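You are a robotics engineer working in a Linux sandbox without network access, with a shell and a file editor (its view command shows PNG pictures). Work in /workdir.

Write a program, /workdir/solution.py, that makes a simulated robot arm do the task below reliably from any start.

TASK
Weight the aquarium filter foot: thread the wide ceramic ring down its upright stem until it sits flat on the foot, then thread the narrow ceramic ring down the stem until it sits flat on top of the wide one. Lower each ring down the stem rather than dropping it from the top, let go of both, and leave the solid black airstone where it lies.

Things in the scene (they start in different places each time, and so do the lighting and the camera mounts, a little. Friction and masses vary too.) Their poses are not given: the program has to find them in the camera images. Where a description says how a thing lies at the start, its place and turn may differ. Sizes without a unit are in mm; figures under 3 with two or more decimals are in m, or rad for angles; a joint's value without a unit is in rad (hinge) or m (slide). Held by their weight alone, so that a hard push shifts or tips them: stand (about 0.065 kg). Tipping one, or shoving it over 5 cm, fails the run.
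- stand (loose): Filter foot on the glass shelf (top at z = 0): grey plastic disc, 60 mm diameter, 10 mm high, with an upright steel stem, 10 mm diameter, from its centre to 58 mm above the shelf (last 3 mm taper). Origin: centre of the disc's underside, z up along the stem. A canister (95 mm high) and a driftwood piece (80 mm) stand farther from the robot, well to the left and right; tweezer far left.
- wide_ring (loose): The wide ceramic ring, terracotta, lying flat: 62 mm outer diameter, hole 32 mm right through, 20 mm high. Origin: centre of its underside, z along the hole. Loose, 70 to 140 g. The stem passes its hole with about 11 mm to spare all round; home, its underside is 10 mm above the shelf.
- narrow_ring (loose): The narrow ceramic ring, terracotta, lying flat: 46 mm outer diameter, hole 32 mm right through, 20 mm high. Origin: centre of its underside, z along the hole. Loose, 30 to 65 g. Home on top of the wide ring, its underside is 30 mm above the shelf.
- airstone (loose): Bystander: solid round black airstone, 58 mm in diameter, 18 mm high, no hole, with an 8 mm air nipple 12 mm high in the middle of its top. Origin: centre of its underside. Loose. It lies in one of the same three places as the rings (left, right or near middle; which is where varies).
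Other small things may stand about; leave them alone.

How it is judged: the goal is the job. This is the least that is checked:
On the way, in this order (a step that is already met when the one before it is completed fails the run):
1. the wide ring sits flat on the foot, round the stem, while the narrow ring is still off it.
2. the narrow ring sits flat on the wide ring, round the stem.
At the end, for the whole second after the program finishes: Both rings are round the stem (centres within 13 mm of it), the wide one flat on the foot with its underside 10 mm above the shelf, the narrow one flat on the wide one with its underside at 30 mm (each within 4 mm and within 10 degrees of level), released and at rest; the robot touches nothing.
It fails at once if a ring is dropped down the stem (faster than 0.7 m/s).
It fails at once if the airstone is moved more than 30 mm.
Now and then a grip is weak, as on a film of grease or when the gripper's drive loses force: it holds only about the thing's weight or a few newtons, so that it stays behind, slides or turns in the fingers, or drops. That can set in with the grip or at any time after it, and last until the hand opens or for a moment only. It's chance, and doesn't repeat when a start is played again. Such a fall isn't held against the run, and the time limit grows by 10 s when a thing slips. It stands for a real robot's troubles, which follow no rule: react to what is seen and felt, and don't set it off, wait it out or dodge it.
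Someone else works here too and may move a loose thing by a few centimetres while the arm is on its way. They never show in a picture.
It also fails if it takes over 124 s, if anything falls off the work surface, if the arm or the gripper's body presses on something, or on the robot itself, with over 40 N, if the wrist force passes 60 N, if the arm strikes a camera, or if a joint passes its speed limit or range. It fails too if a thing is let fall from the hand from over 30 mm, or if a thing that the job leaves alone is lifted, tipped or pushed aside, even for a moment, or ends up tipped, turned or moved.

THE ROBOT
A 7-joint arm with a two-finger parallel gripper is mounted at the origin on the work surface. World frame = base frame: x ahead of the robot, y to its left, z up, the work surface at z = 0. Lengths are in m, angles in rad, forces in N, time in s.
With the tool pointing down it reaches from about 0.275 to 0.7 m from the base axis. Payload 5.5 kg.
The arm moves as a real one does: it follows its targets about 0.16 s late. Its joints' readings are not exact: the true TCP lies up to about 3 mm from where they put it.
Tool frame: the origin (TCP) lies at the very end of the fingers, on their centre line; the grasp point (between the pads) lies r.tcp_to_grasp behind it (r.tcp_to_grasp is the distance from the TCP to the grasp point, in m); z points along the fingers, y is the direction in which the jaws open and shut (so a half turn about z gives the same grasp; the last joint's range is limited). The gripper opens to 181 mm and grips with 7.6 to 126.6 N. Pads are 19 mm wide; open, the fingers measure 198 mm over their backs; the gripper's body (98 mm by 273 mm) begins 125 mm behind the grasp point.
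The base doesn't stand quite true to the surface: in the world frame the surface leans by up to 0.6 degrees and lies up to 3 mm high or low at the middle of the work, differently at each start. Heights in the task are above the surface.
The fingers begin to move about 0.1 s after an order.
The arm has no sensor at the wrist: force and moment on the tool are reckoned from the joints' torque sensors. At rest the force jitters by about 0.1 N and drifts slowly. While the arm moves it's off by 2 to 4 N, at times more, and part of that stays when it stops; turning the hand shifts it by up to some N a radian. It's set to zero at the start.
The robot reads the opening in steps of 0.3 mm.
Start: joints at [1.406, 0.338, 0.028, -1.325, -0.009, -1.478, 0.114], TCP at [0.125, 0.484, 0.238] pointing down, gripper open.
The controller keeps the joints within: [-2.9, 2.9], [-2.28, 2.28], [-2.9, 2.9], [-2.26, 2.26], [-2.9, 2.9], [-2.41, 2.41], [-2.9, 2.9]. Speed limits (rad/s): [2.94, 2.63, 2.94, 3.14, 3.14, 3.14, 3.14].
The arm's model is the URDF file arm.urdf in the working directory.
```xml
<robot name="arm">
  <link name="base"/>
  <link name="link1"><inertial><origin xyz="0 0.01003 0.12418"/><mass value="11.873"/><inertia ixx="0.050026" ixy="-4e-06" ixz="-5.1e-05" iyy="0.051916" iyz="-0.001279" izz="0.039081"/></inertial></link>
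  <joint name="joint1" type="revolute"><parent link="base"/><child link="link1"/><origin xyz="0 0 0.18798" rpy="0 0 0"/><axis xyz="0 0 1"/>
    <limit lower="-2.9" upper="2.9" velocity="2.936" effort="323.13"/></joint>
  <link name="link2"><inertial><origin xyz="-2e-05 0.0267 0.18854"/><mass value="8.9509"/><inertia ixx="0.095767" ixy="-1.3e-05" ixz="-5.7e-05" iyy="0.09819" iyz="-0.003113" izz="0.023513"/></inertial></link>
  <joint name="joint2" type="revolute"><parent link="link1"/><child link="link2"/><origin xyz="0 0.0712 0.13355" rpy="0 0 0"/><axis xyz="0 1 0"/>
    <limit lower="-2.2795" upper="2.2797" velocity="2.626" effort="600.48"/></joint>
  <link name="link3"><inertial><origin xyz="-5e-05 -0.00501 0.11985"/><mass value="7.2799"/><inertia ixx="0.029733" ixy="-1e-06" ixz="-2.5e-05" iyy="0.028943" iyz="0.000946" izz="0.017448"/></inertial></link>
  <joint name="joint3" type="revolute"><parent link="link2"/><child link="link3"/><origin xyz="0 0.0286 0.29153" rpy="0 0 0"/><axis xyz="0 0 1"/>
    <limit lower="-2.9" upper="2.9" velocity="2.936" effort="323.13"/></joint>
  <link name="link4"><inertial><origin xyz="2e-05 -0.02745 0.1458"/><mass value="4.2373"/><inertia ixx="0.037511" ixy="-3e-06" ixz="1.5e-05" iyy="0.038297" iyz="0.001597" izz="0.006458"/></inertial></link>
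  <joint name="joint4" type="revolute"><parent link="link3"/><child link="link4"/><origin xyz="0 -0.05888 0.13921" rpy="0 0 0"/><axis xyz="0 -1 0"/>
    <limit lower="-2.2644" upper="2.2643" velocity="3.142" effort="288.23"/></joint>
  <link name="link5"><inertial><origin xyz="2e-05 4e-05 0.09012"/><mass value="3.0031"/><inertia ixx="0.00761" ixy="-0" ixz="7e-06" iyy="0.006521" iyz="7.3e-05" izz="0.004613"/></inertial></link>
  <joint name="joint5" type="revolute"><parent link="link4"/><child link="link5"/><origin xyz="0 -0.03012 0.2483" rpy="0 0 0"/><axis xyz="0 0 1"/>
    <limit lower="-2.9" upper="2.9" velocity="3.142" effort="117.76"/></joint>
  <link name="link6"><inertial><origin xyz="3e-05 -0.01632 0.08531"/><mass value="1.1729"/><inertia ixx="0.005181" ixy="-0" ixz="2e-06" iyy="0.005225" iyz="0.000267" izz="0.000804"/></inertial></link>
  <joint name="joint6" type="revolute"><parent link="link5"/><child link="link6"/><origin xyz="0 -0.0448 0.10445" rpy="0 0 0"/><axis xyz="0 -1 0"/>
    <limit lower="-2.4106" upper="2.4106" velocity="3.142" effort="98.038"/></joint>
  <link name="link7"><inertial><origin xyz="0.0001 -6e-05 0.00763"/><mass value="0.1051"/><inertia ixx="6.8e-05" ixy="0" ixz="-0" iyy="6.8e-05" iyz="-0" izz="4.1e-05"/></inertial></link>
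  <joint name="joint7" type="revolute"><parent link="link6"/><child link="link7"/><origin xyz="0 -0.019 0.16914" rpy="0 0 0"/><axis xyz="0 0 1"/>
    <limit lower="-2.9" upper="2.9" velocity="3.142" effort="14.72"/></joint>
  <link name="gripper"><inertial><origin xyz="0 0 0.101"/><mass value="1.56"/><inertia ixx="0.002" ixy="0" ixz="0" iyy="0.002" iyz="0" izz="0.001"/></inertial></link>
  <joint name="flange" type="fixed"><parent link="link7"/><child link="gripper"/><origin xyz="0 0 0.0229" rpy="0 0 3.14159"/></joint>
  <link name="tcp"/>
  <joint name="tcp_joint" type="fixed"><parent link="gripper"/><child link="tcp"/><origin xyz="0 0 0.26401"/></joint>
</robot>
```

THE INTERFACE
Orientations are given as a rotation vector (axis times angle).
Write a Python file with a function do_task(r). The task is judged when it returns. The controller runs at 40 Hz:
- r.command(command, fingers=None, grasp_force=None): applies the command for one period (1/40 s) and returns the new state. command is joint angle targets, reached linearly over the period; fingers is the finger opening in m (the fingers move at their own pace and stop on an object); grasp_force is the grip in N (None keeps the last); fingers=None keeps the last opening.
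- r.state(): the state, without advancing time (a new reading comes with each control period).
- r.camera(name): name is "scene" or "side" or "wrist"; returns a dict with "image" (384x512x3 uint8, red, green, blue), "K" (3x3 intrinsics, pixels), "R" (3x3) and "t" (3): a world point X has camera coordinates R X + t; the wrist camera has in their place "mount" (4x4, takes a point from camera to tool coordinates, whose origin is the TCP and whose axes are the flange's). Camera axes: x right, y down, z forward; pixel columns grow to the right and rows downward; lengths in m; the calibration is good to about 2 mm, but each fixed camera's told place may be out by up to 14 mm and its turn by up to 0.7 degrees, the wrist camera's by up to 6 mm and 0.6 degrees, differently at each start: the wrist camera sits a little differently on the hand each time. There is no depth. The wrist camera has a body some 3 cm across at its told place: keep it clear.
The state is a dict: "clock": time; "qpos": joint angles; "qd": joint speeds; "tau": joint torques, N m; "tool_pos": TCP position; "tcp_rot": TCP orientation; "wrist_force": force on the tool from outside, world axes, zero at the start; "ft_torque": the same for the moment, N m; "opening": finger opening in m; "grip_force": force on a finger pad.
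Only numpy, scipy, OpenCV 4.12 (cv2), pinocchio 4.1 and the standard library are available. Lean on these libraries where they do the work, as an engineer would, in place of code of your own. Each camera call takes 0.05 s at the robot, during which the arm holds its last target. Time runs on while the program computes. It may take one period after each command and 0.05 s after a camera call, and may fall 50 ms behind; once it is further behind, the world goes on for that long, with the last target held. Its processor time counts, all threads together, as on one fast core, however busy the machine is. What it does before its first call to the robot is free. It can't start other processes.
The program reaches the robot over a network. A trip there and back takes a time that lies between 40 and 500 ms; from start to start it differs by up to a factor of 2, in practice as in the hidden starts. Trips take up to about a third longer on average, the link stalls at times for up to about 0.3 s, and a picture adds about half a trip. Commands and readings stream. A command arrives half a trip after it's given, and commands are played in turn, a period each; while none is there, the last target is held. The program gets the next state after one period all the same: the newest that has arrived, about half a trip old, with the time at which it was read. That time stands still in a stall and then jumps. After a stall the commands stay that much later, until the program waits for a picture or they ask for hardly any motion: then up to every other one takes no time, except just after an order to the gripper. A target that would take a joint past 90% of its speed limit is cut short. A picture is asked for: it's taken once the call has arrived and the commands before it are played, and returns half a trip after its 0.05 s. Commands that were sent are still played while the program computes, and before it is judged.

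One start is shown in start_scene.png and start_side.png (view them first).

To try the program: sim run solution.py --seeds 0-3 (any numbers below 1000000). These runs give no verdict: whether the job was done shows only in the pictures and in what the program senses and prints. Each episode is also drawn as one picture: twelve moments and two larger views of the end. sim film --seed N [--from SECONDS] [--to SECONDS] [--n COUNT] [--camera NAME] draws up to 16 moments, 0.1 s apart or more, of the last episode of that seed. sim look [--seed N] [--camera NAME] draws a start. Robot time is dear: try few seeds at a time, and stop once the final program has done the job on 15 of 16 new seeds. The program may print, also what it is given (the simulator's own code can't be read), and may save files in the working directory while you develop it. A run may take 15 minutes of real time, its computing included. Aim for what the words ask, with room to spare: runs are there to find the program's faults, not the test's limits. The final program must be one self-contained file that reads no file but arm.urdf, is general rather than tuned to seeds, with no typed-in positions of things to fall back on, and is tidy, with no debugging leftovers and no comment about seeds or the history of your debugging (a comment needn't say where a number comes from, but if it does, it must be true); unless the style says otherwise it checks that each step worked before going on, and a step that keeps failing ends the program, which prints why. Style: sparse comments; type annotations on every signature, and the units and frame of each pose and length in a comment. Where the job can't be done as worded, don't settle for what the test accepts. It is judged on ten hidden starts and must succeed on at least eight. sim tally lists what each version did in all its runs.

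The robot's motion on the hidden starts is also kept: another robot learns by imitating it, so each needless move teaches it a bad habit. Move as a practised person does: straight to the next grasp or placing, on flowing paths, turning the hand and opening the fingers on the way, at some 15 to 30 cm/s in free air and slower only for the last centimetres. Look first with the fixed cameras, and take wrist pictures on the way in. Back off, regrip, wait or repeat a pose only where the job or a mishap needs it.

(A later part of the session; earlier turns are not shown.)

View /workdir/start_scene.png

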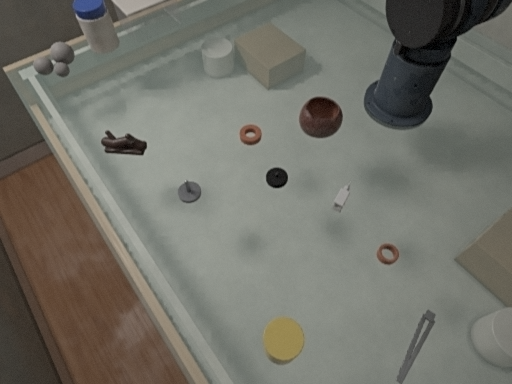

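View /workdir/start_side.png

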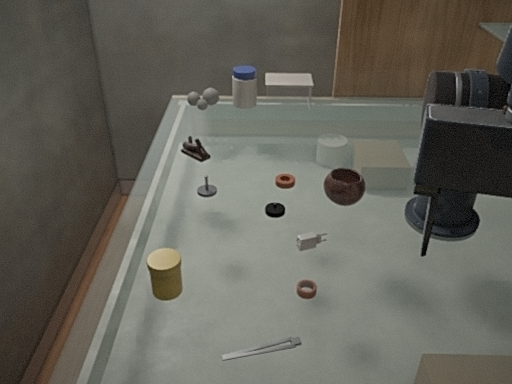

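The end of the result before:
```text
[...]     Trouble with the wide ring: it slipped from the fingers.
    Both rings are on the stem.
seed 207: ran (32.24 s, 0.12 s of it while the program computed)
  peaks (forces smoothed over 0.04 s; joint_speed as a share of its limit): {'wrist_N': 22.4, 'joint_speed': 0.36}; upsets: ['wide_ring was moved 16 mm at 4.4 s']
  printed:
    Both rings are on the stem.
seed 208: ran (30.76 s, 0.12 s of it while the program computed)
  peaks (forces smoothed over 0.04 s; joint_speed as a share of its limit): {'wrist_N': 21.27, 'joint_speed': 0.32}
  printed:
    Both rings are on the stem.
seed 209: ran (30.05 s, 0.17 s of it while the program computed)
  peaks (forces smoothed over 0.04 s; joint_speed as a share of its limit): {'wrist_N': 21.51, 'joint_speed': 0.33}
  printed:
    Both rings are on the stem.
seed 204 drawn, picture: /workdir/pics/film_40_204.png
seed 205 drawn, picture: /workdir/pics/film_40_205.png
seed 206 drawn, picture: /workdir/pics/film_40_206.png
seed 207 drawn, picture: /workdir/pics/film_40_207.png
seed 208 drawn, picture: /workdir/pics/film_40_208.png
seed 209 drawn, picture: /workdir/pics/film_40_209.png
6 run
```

```bash
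cd /workdir; sim film --seed 206 --from 5.5 --to 13 --n 16 --camera wrist
```

```text
picture: /workdir/pics/part_2_206.png
```

View /workdir/pics/part_2_206.png

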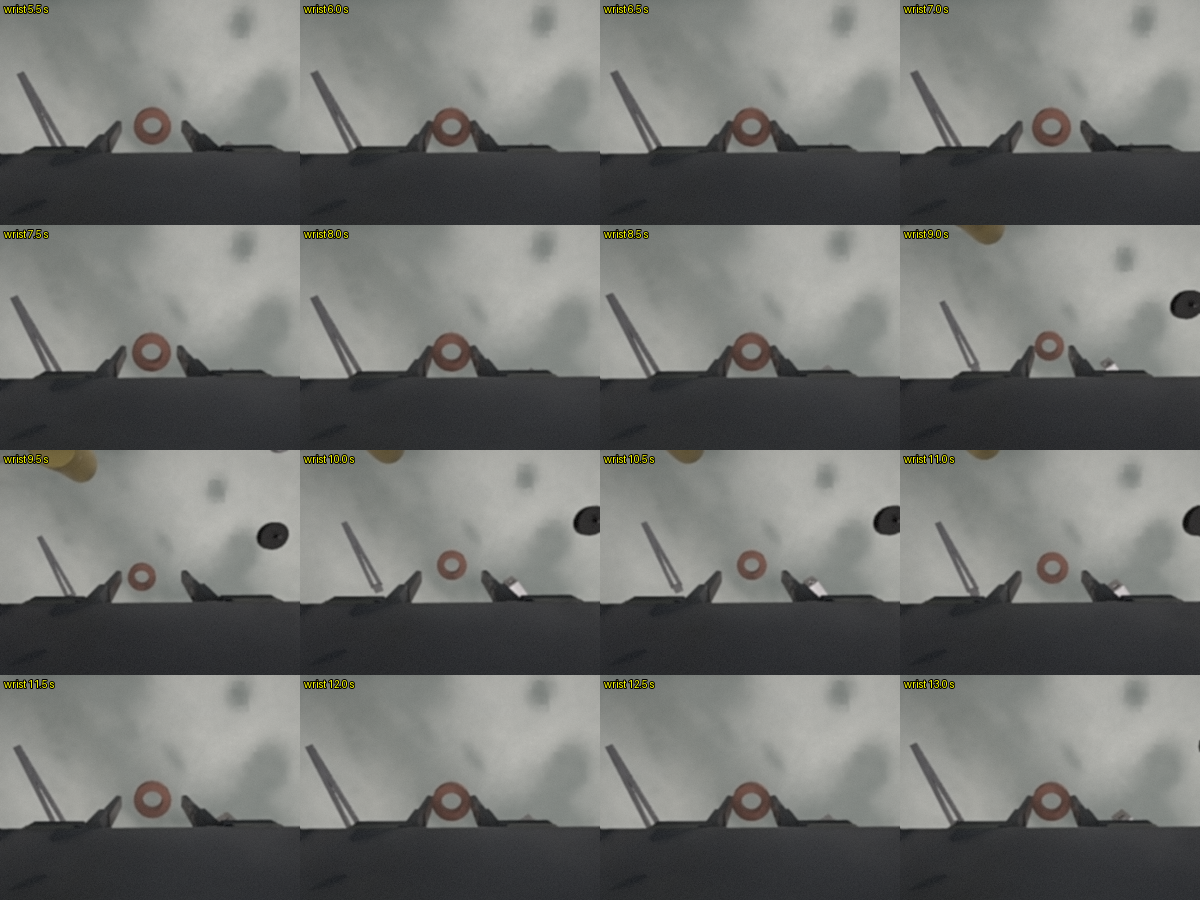

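```bash
cd /workdir; sim run solution.py --seeds 210-215; python3 -c "
import cv2,numpy as np,glob
T=[]
for s in range(200,216):
    im=cv2.imread(glob.glob(f'pics/film_*_{s}.png')[0]); a=cv2.resize(im[830:990,220:380],(250,250),interpolation=cv2.INTER_CUBIC)
    b=im[675:,600:]; r=b[...,2].astype(int)-b[...,1]; m=cv2.blur((r>25).astype('f4'),(17,17)); m[:190]=0; m[330:]=0; m[:,:205]=0; m[:,375:]=0
    y,x=np.unravel_index(m.argmax(),m.shape); t=np.hstack([a,cv2.resize(b[y-35:y+35,x-35:x+35],(250,250),interpolation=cv2.INTER_CUBIC)]); cv2.putText(t,str(s),(5,20),0,.6,(255,255,0),2); T.append(t)
cv2.imwrite('m.png',cv2.convertScaleAbs(np.vstack([np.hstack(T[k:k+4]) for k in range(0,16,4)]),alpha=1.25))"; sim tally solution.py
```

View /workdir/m.png

```text
seed 210: ran (32.64 s, 0.14 s of it while the program computed)
  peaks (forces smoothed over 0.04 s; joint_speed as a share of its limit): {'wrist_N': 19.02, 'joint_speed': 0.23}; upsets: ['wide_ring was moved 23 mm at 4.2 s']
  printed:
    Both rings are on the stem.
seed 211: ran (33.71 s, 0.12 s of it while the program computed)
  peaks (forces smoothed over 0.04 s; joint_speed as a share of its limit): {'wrist_N': 22.44, 'joint_speed': 0.41}; upsets: ['wide_ring was moved 22 mm at 4.1 s']
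  printed:
    The grip on the wide ring is weak: gripping it anew.
    Both rings are on the stem.
seed 212: ran (31.76 s, 0.15 s of it while the program computed)
  peaks (forces smoothed over 0.04 s; joint_speed as a share of its limit): {'wrist_N': 20.25, 'joint_speed': 0.29}
  printed:
    Both rings are on the stem.
seed 213: ran (32.67 s, 0.14 s of it while the program computed)
  peaks (forces smoothed over 0.04 s; joint_speed as a share of its limit): {'wrist_N': 22.7, 'joint_speed': 0.3}
  printed:
    Both rings are on the stem.
seed 214: ran (29.07 s, 0.17 s of it while the program computed)
  peaks (forces smoothed over 0.04 s; joint_speed as a share of its limit): {'wrist_N': 22.17, 'joint_speed': 0.29}; upsets: ['wide_ring was moved 24 mm at 3.5 s']
  printed:
    Both rings are on the stem.
seed 215: ran (33.02 s, 0.13 s of it while the program computed)
  peaks (forces smoothed over 0.04 s; joint_speed as a share of its limit): {'wrist_N': 20.85, 'joint_speed': 0.34}; upsets: ['wide_ring was moved 25 mm at 4.6 s']
  printed:
    Both rings are on the stem.
seed 210 drawn, picture: /workdir/pics/film_46_210.png
seed 211 drawn, picture: /workdir/pics/film_46_211.png
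seed 212 drawn, picture: /workdir/pics/film_46_212.png
seed 213 drawn, picture: /workdir/pics/film_46_213.png
seed 214 drawn, picture: /workdir/pics/film_46_214.png
seed 215 drawn, picture: /workdir/pics/film_46_215.png
6 run
version 1, probe.py: 2 runs, on seeds 1-2; peak wrist force 0 N, highest fall 0 mm, largest shift of a thing to be left alone 0 mm
version 2, rec.py: 28 runs, on seeds 1-13,16,24,60,70,101-103; peak wrist force 62 N, highest fall 65 mm, largest shift of a thing to be left alone 0 mm
version 3, solution.py as it stands: 16 runs, on seeds 200-215; peak wrist force 23 N, highest fall 0 mm, largest shift of a thing to be left alone 0 mm
Traceback (most recent call last):
  File "<string>", line 7, in <module>
    y,x=np.unravel_index(m.argmax(),m.shape); t=np.hstack([a,cv2.resize(b[y-35:y+35,x-35:x+35],(250,250),interpolation=cv2.INTER_CUBIC)]); cv2.putText(t,str(s),(5,20),0,.6,(255,255,0),2); T.append(t)
                                                             ~~~~~~~~~~^^^^^^^^^^^^^^^^^^^^^^^^^^^^^^^^^^^^^^^^^^^^^^^^^^^^^^^^^^^^^^^^
cv2.error: OpenCV(4.12.0) /io/opencv/modules/imgproc/src/resize.cpp:4208: error: (-215:Assertion failed) !ssize.empty() in function 'resize'
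```

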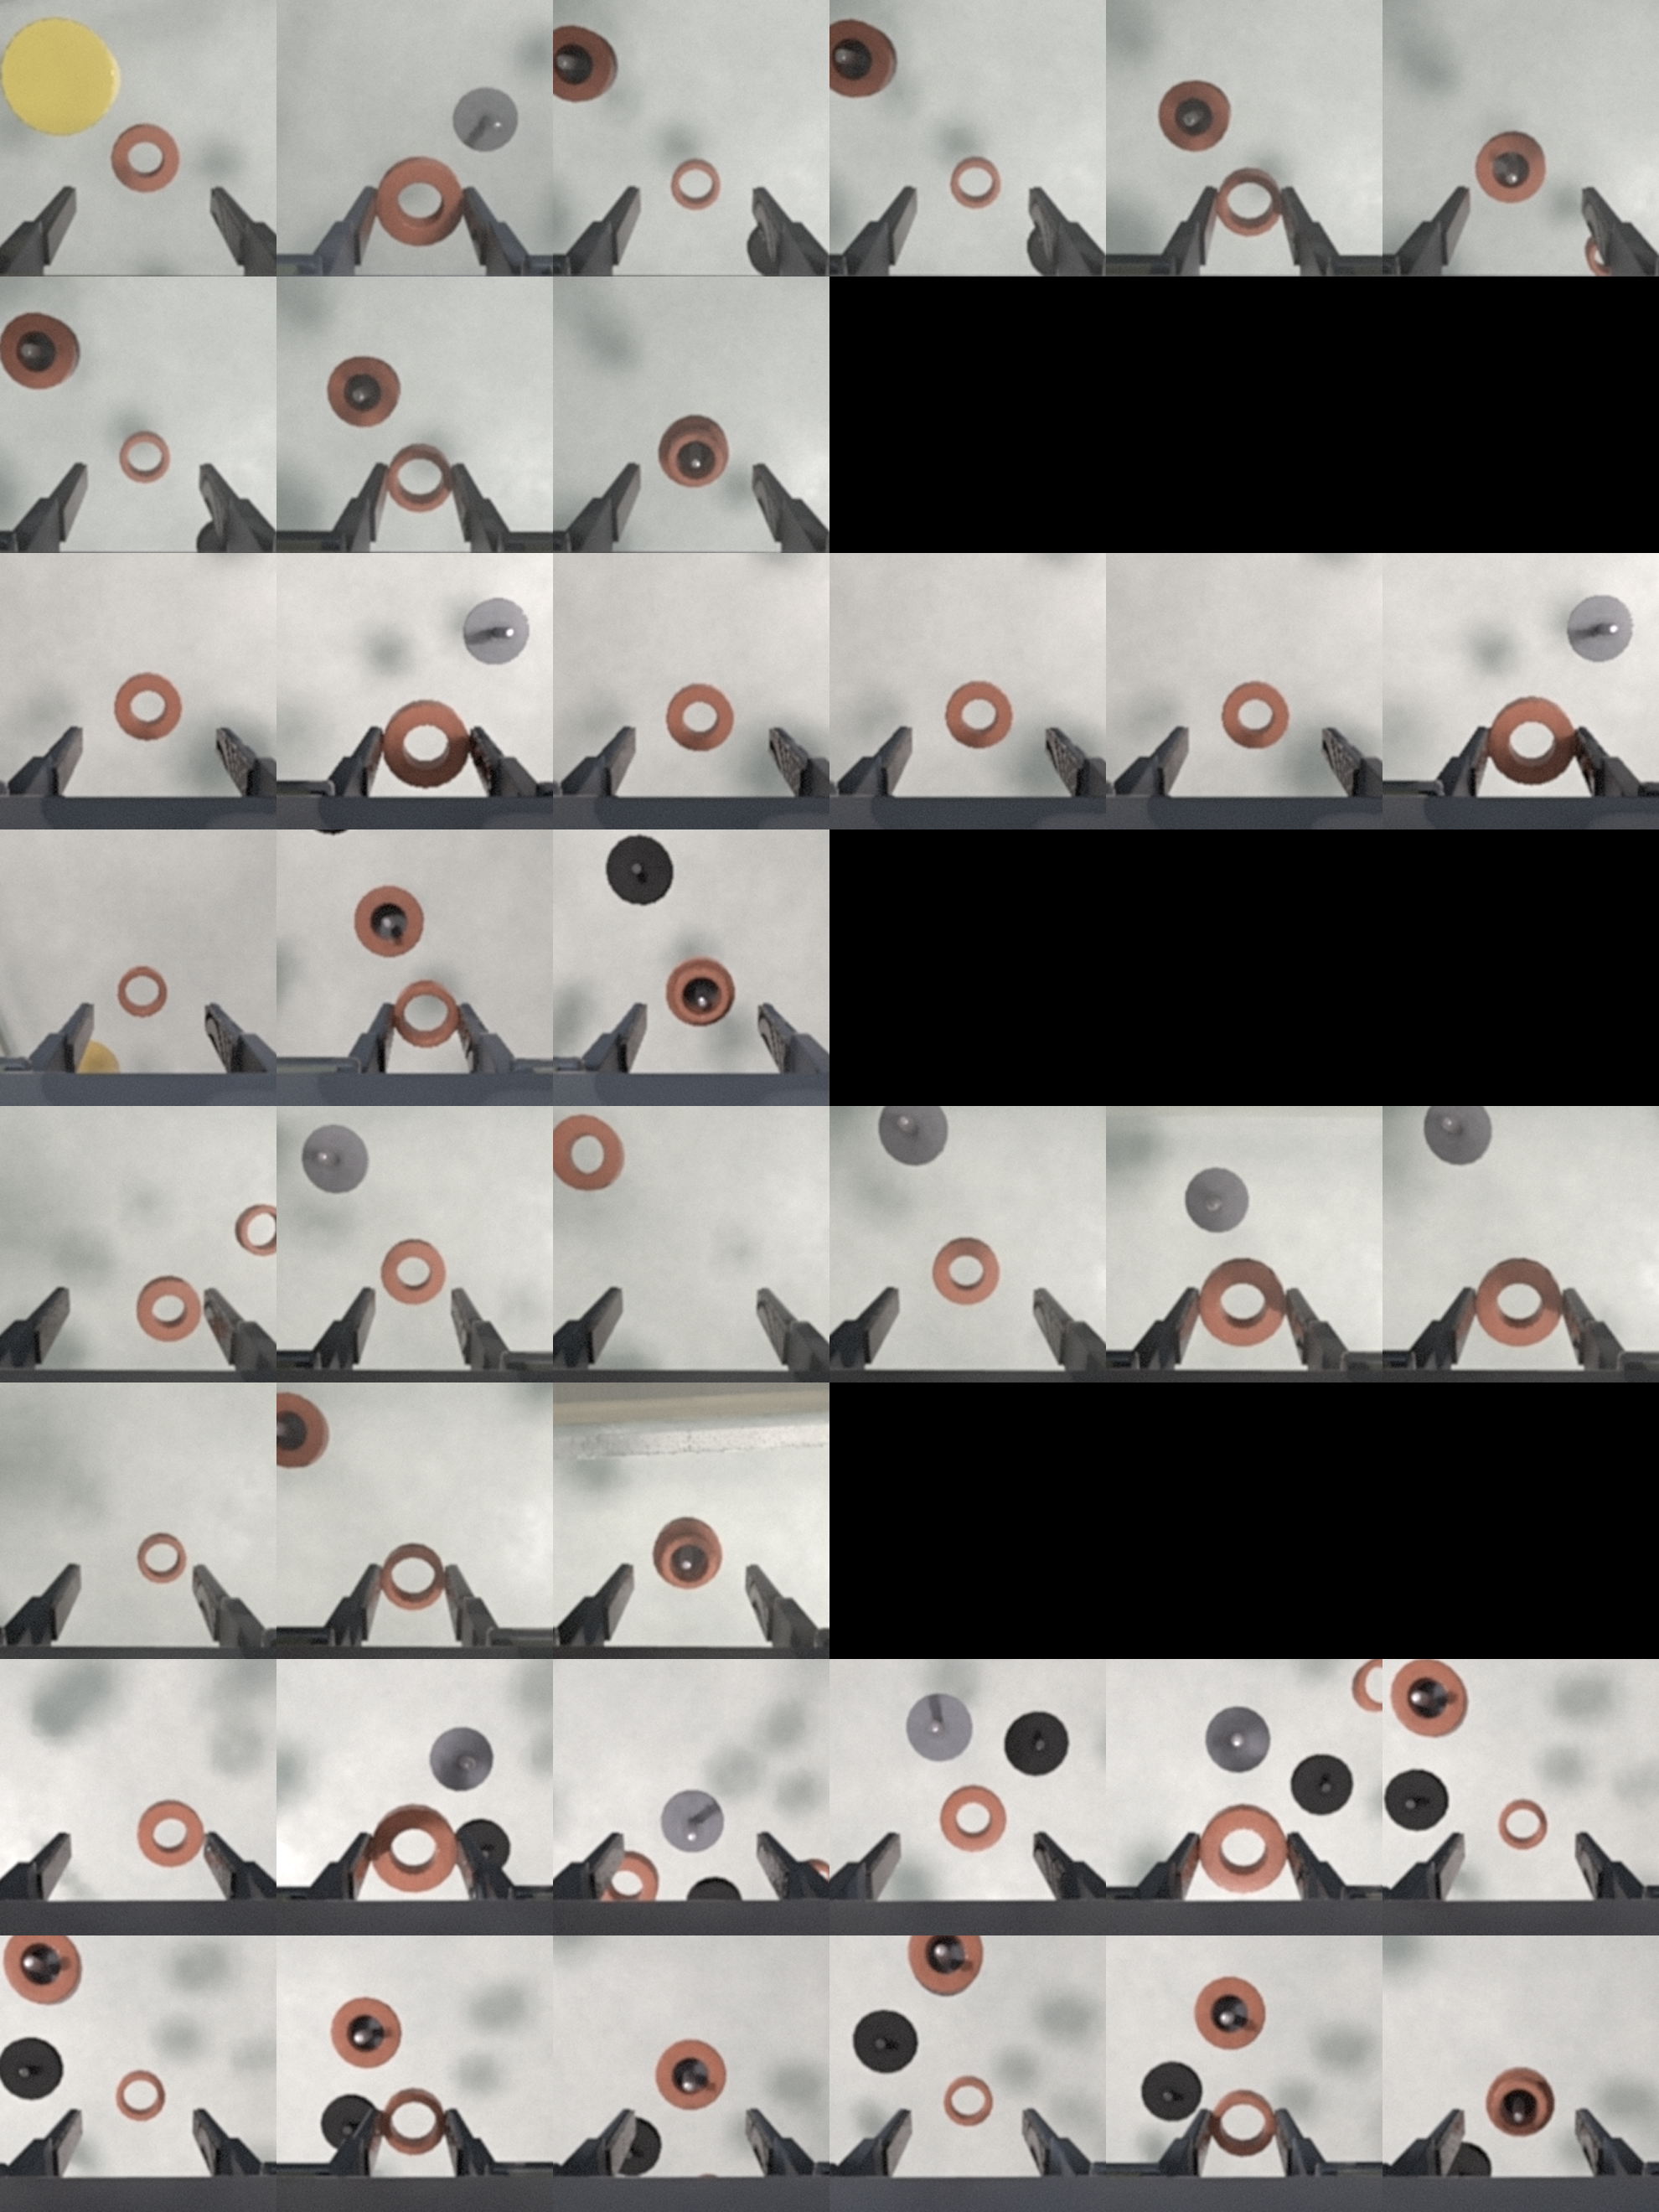

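```bash
cd /workdir; python3 -c "
import cv2,numpy as np,glob
T=[]
for s in range(200,216):
    im=cv2.imread(glob.glob(f'pics/film_*_{s}.png')[0]); a=cv2.resize(im[855:965,245:355],(220,280-60),interpolation=cv2.INTER_CUBIC)
    t=np.hstack([a,cv2.resize(im[865:1005,790:968],(280,220),interpolation=cv2.INTER_CUBIC)]); cv2.putText(t,str(s),(5,20),0,.6,(255,255,0),2); T.append(t)
cv2.imwrite('ends.png',cv2.convertScaleAbs(np.vstack([np.hstack(T[k:k+4]) for k in range(0,16,4)]),alpha=1.25))"; grep -n -i "dbg\|seed" solution.py
```

View /workdir/ends.png

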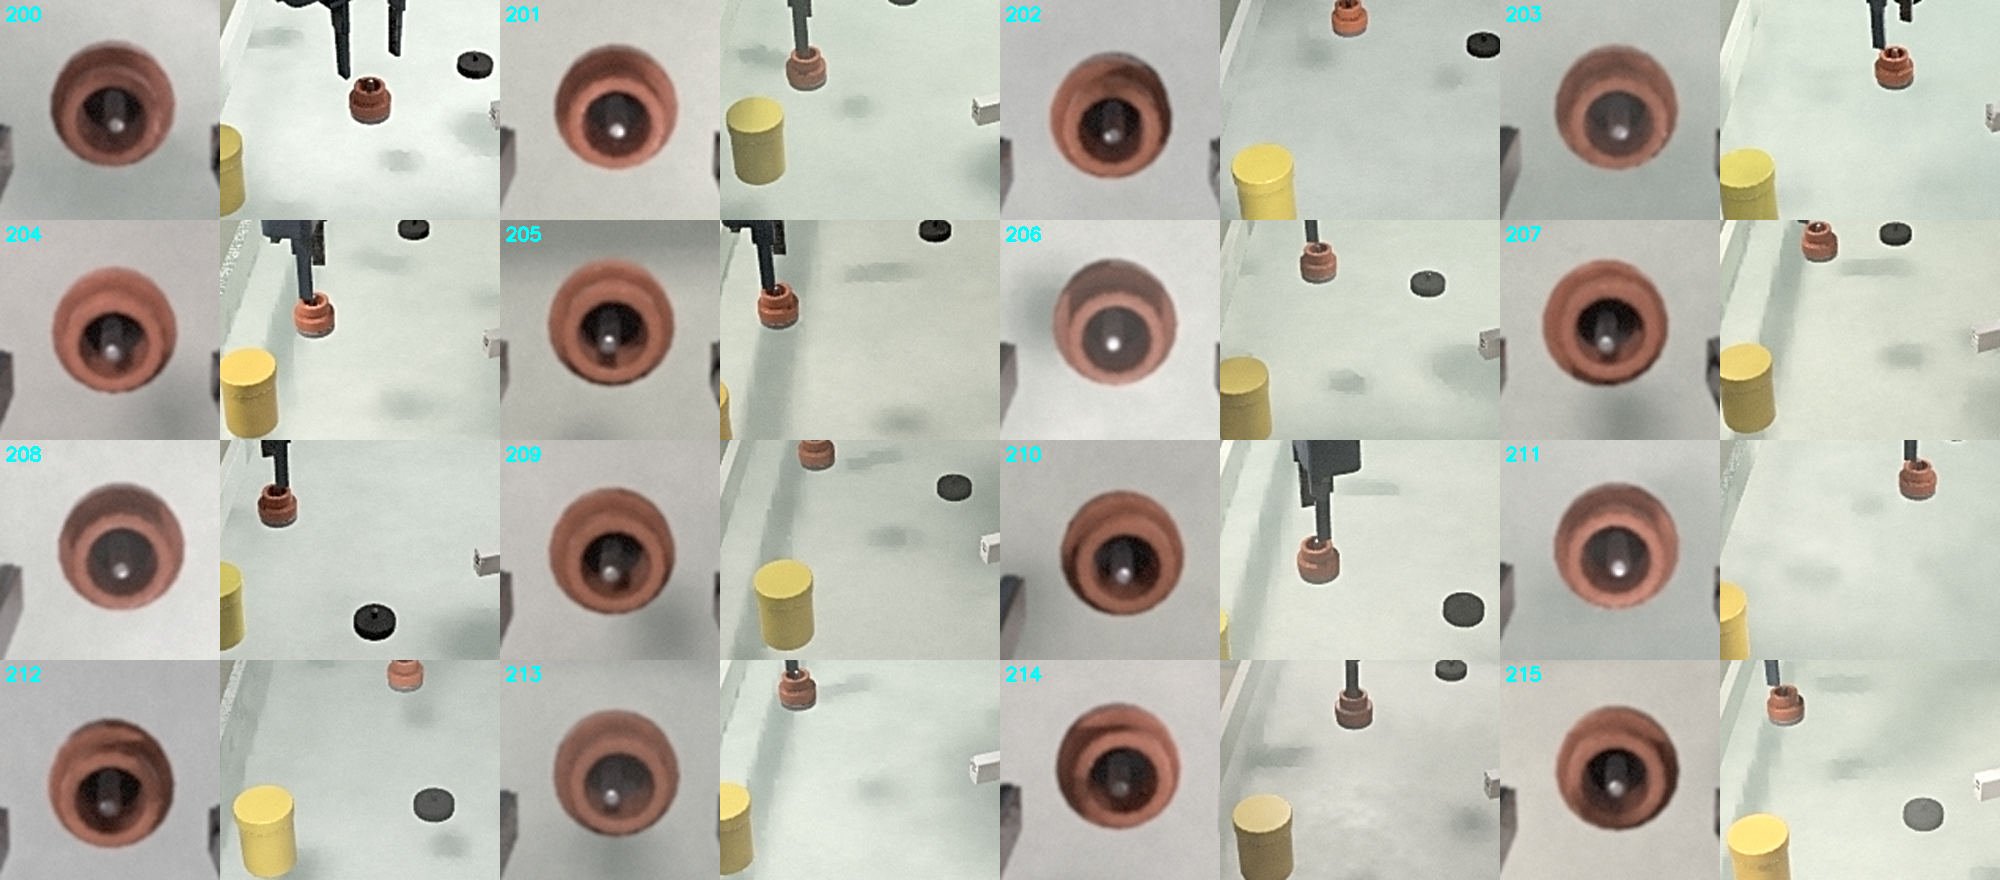

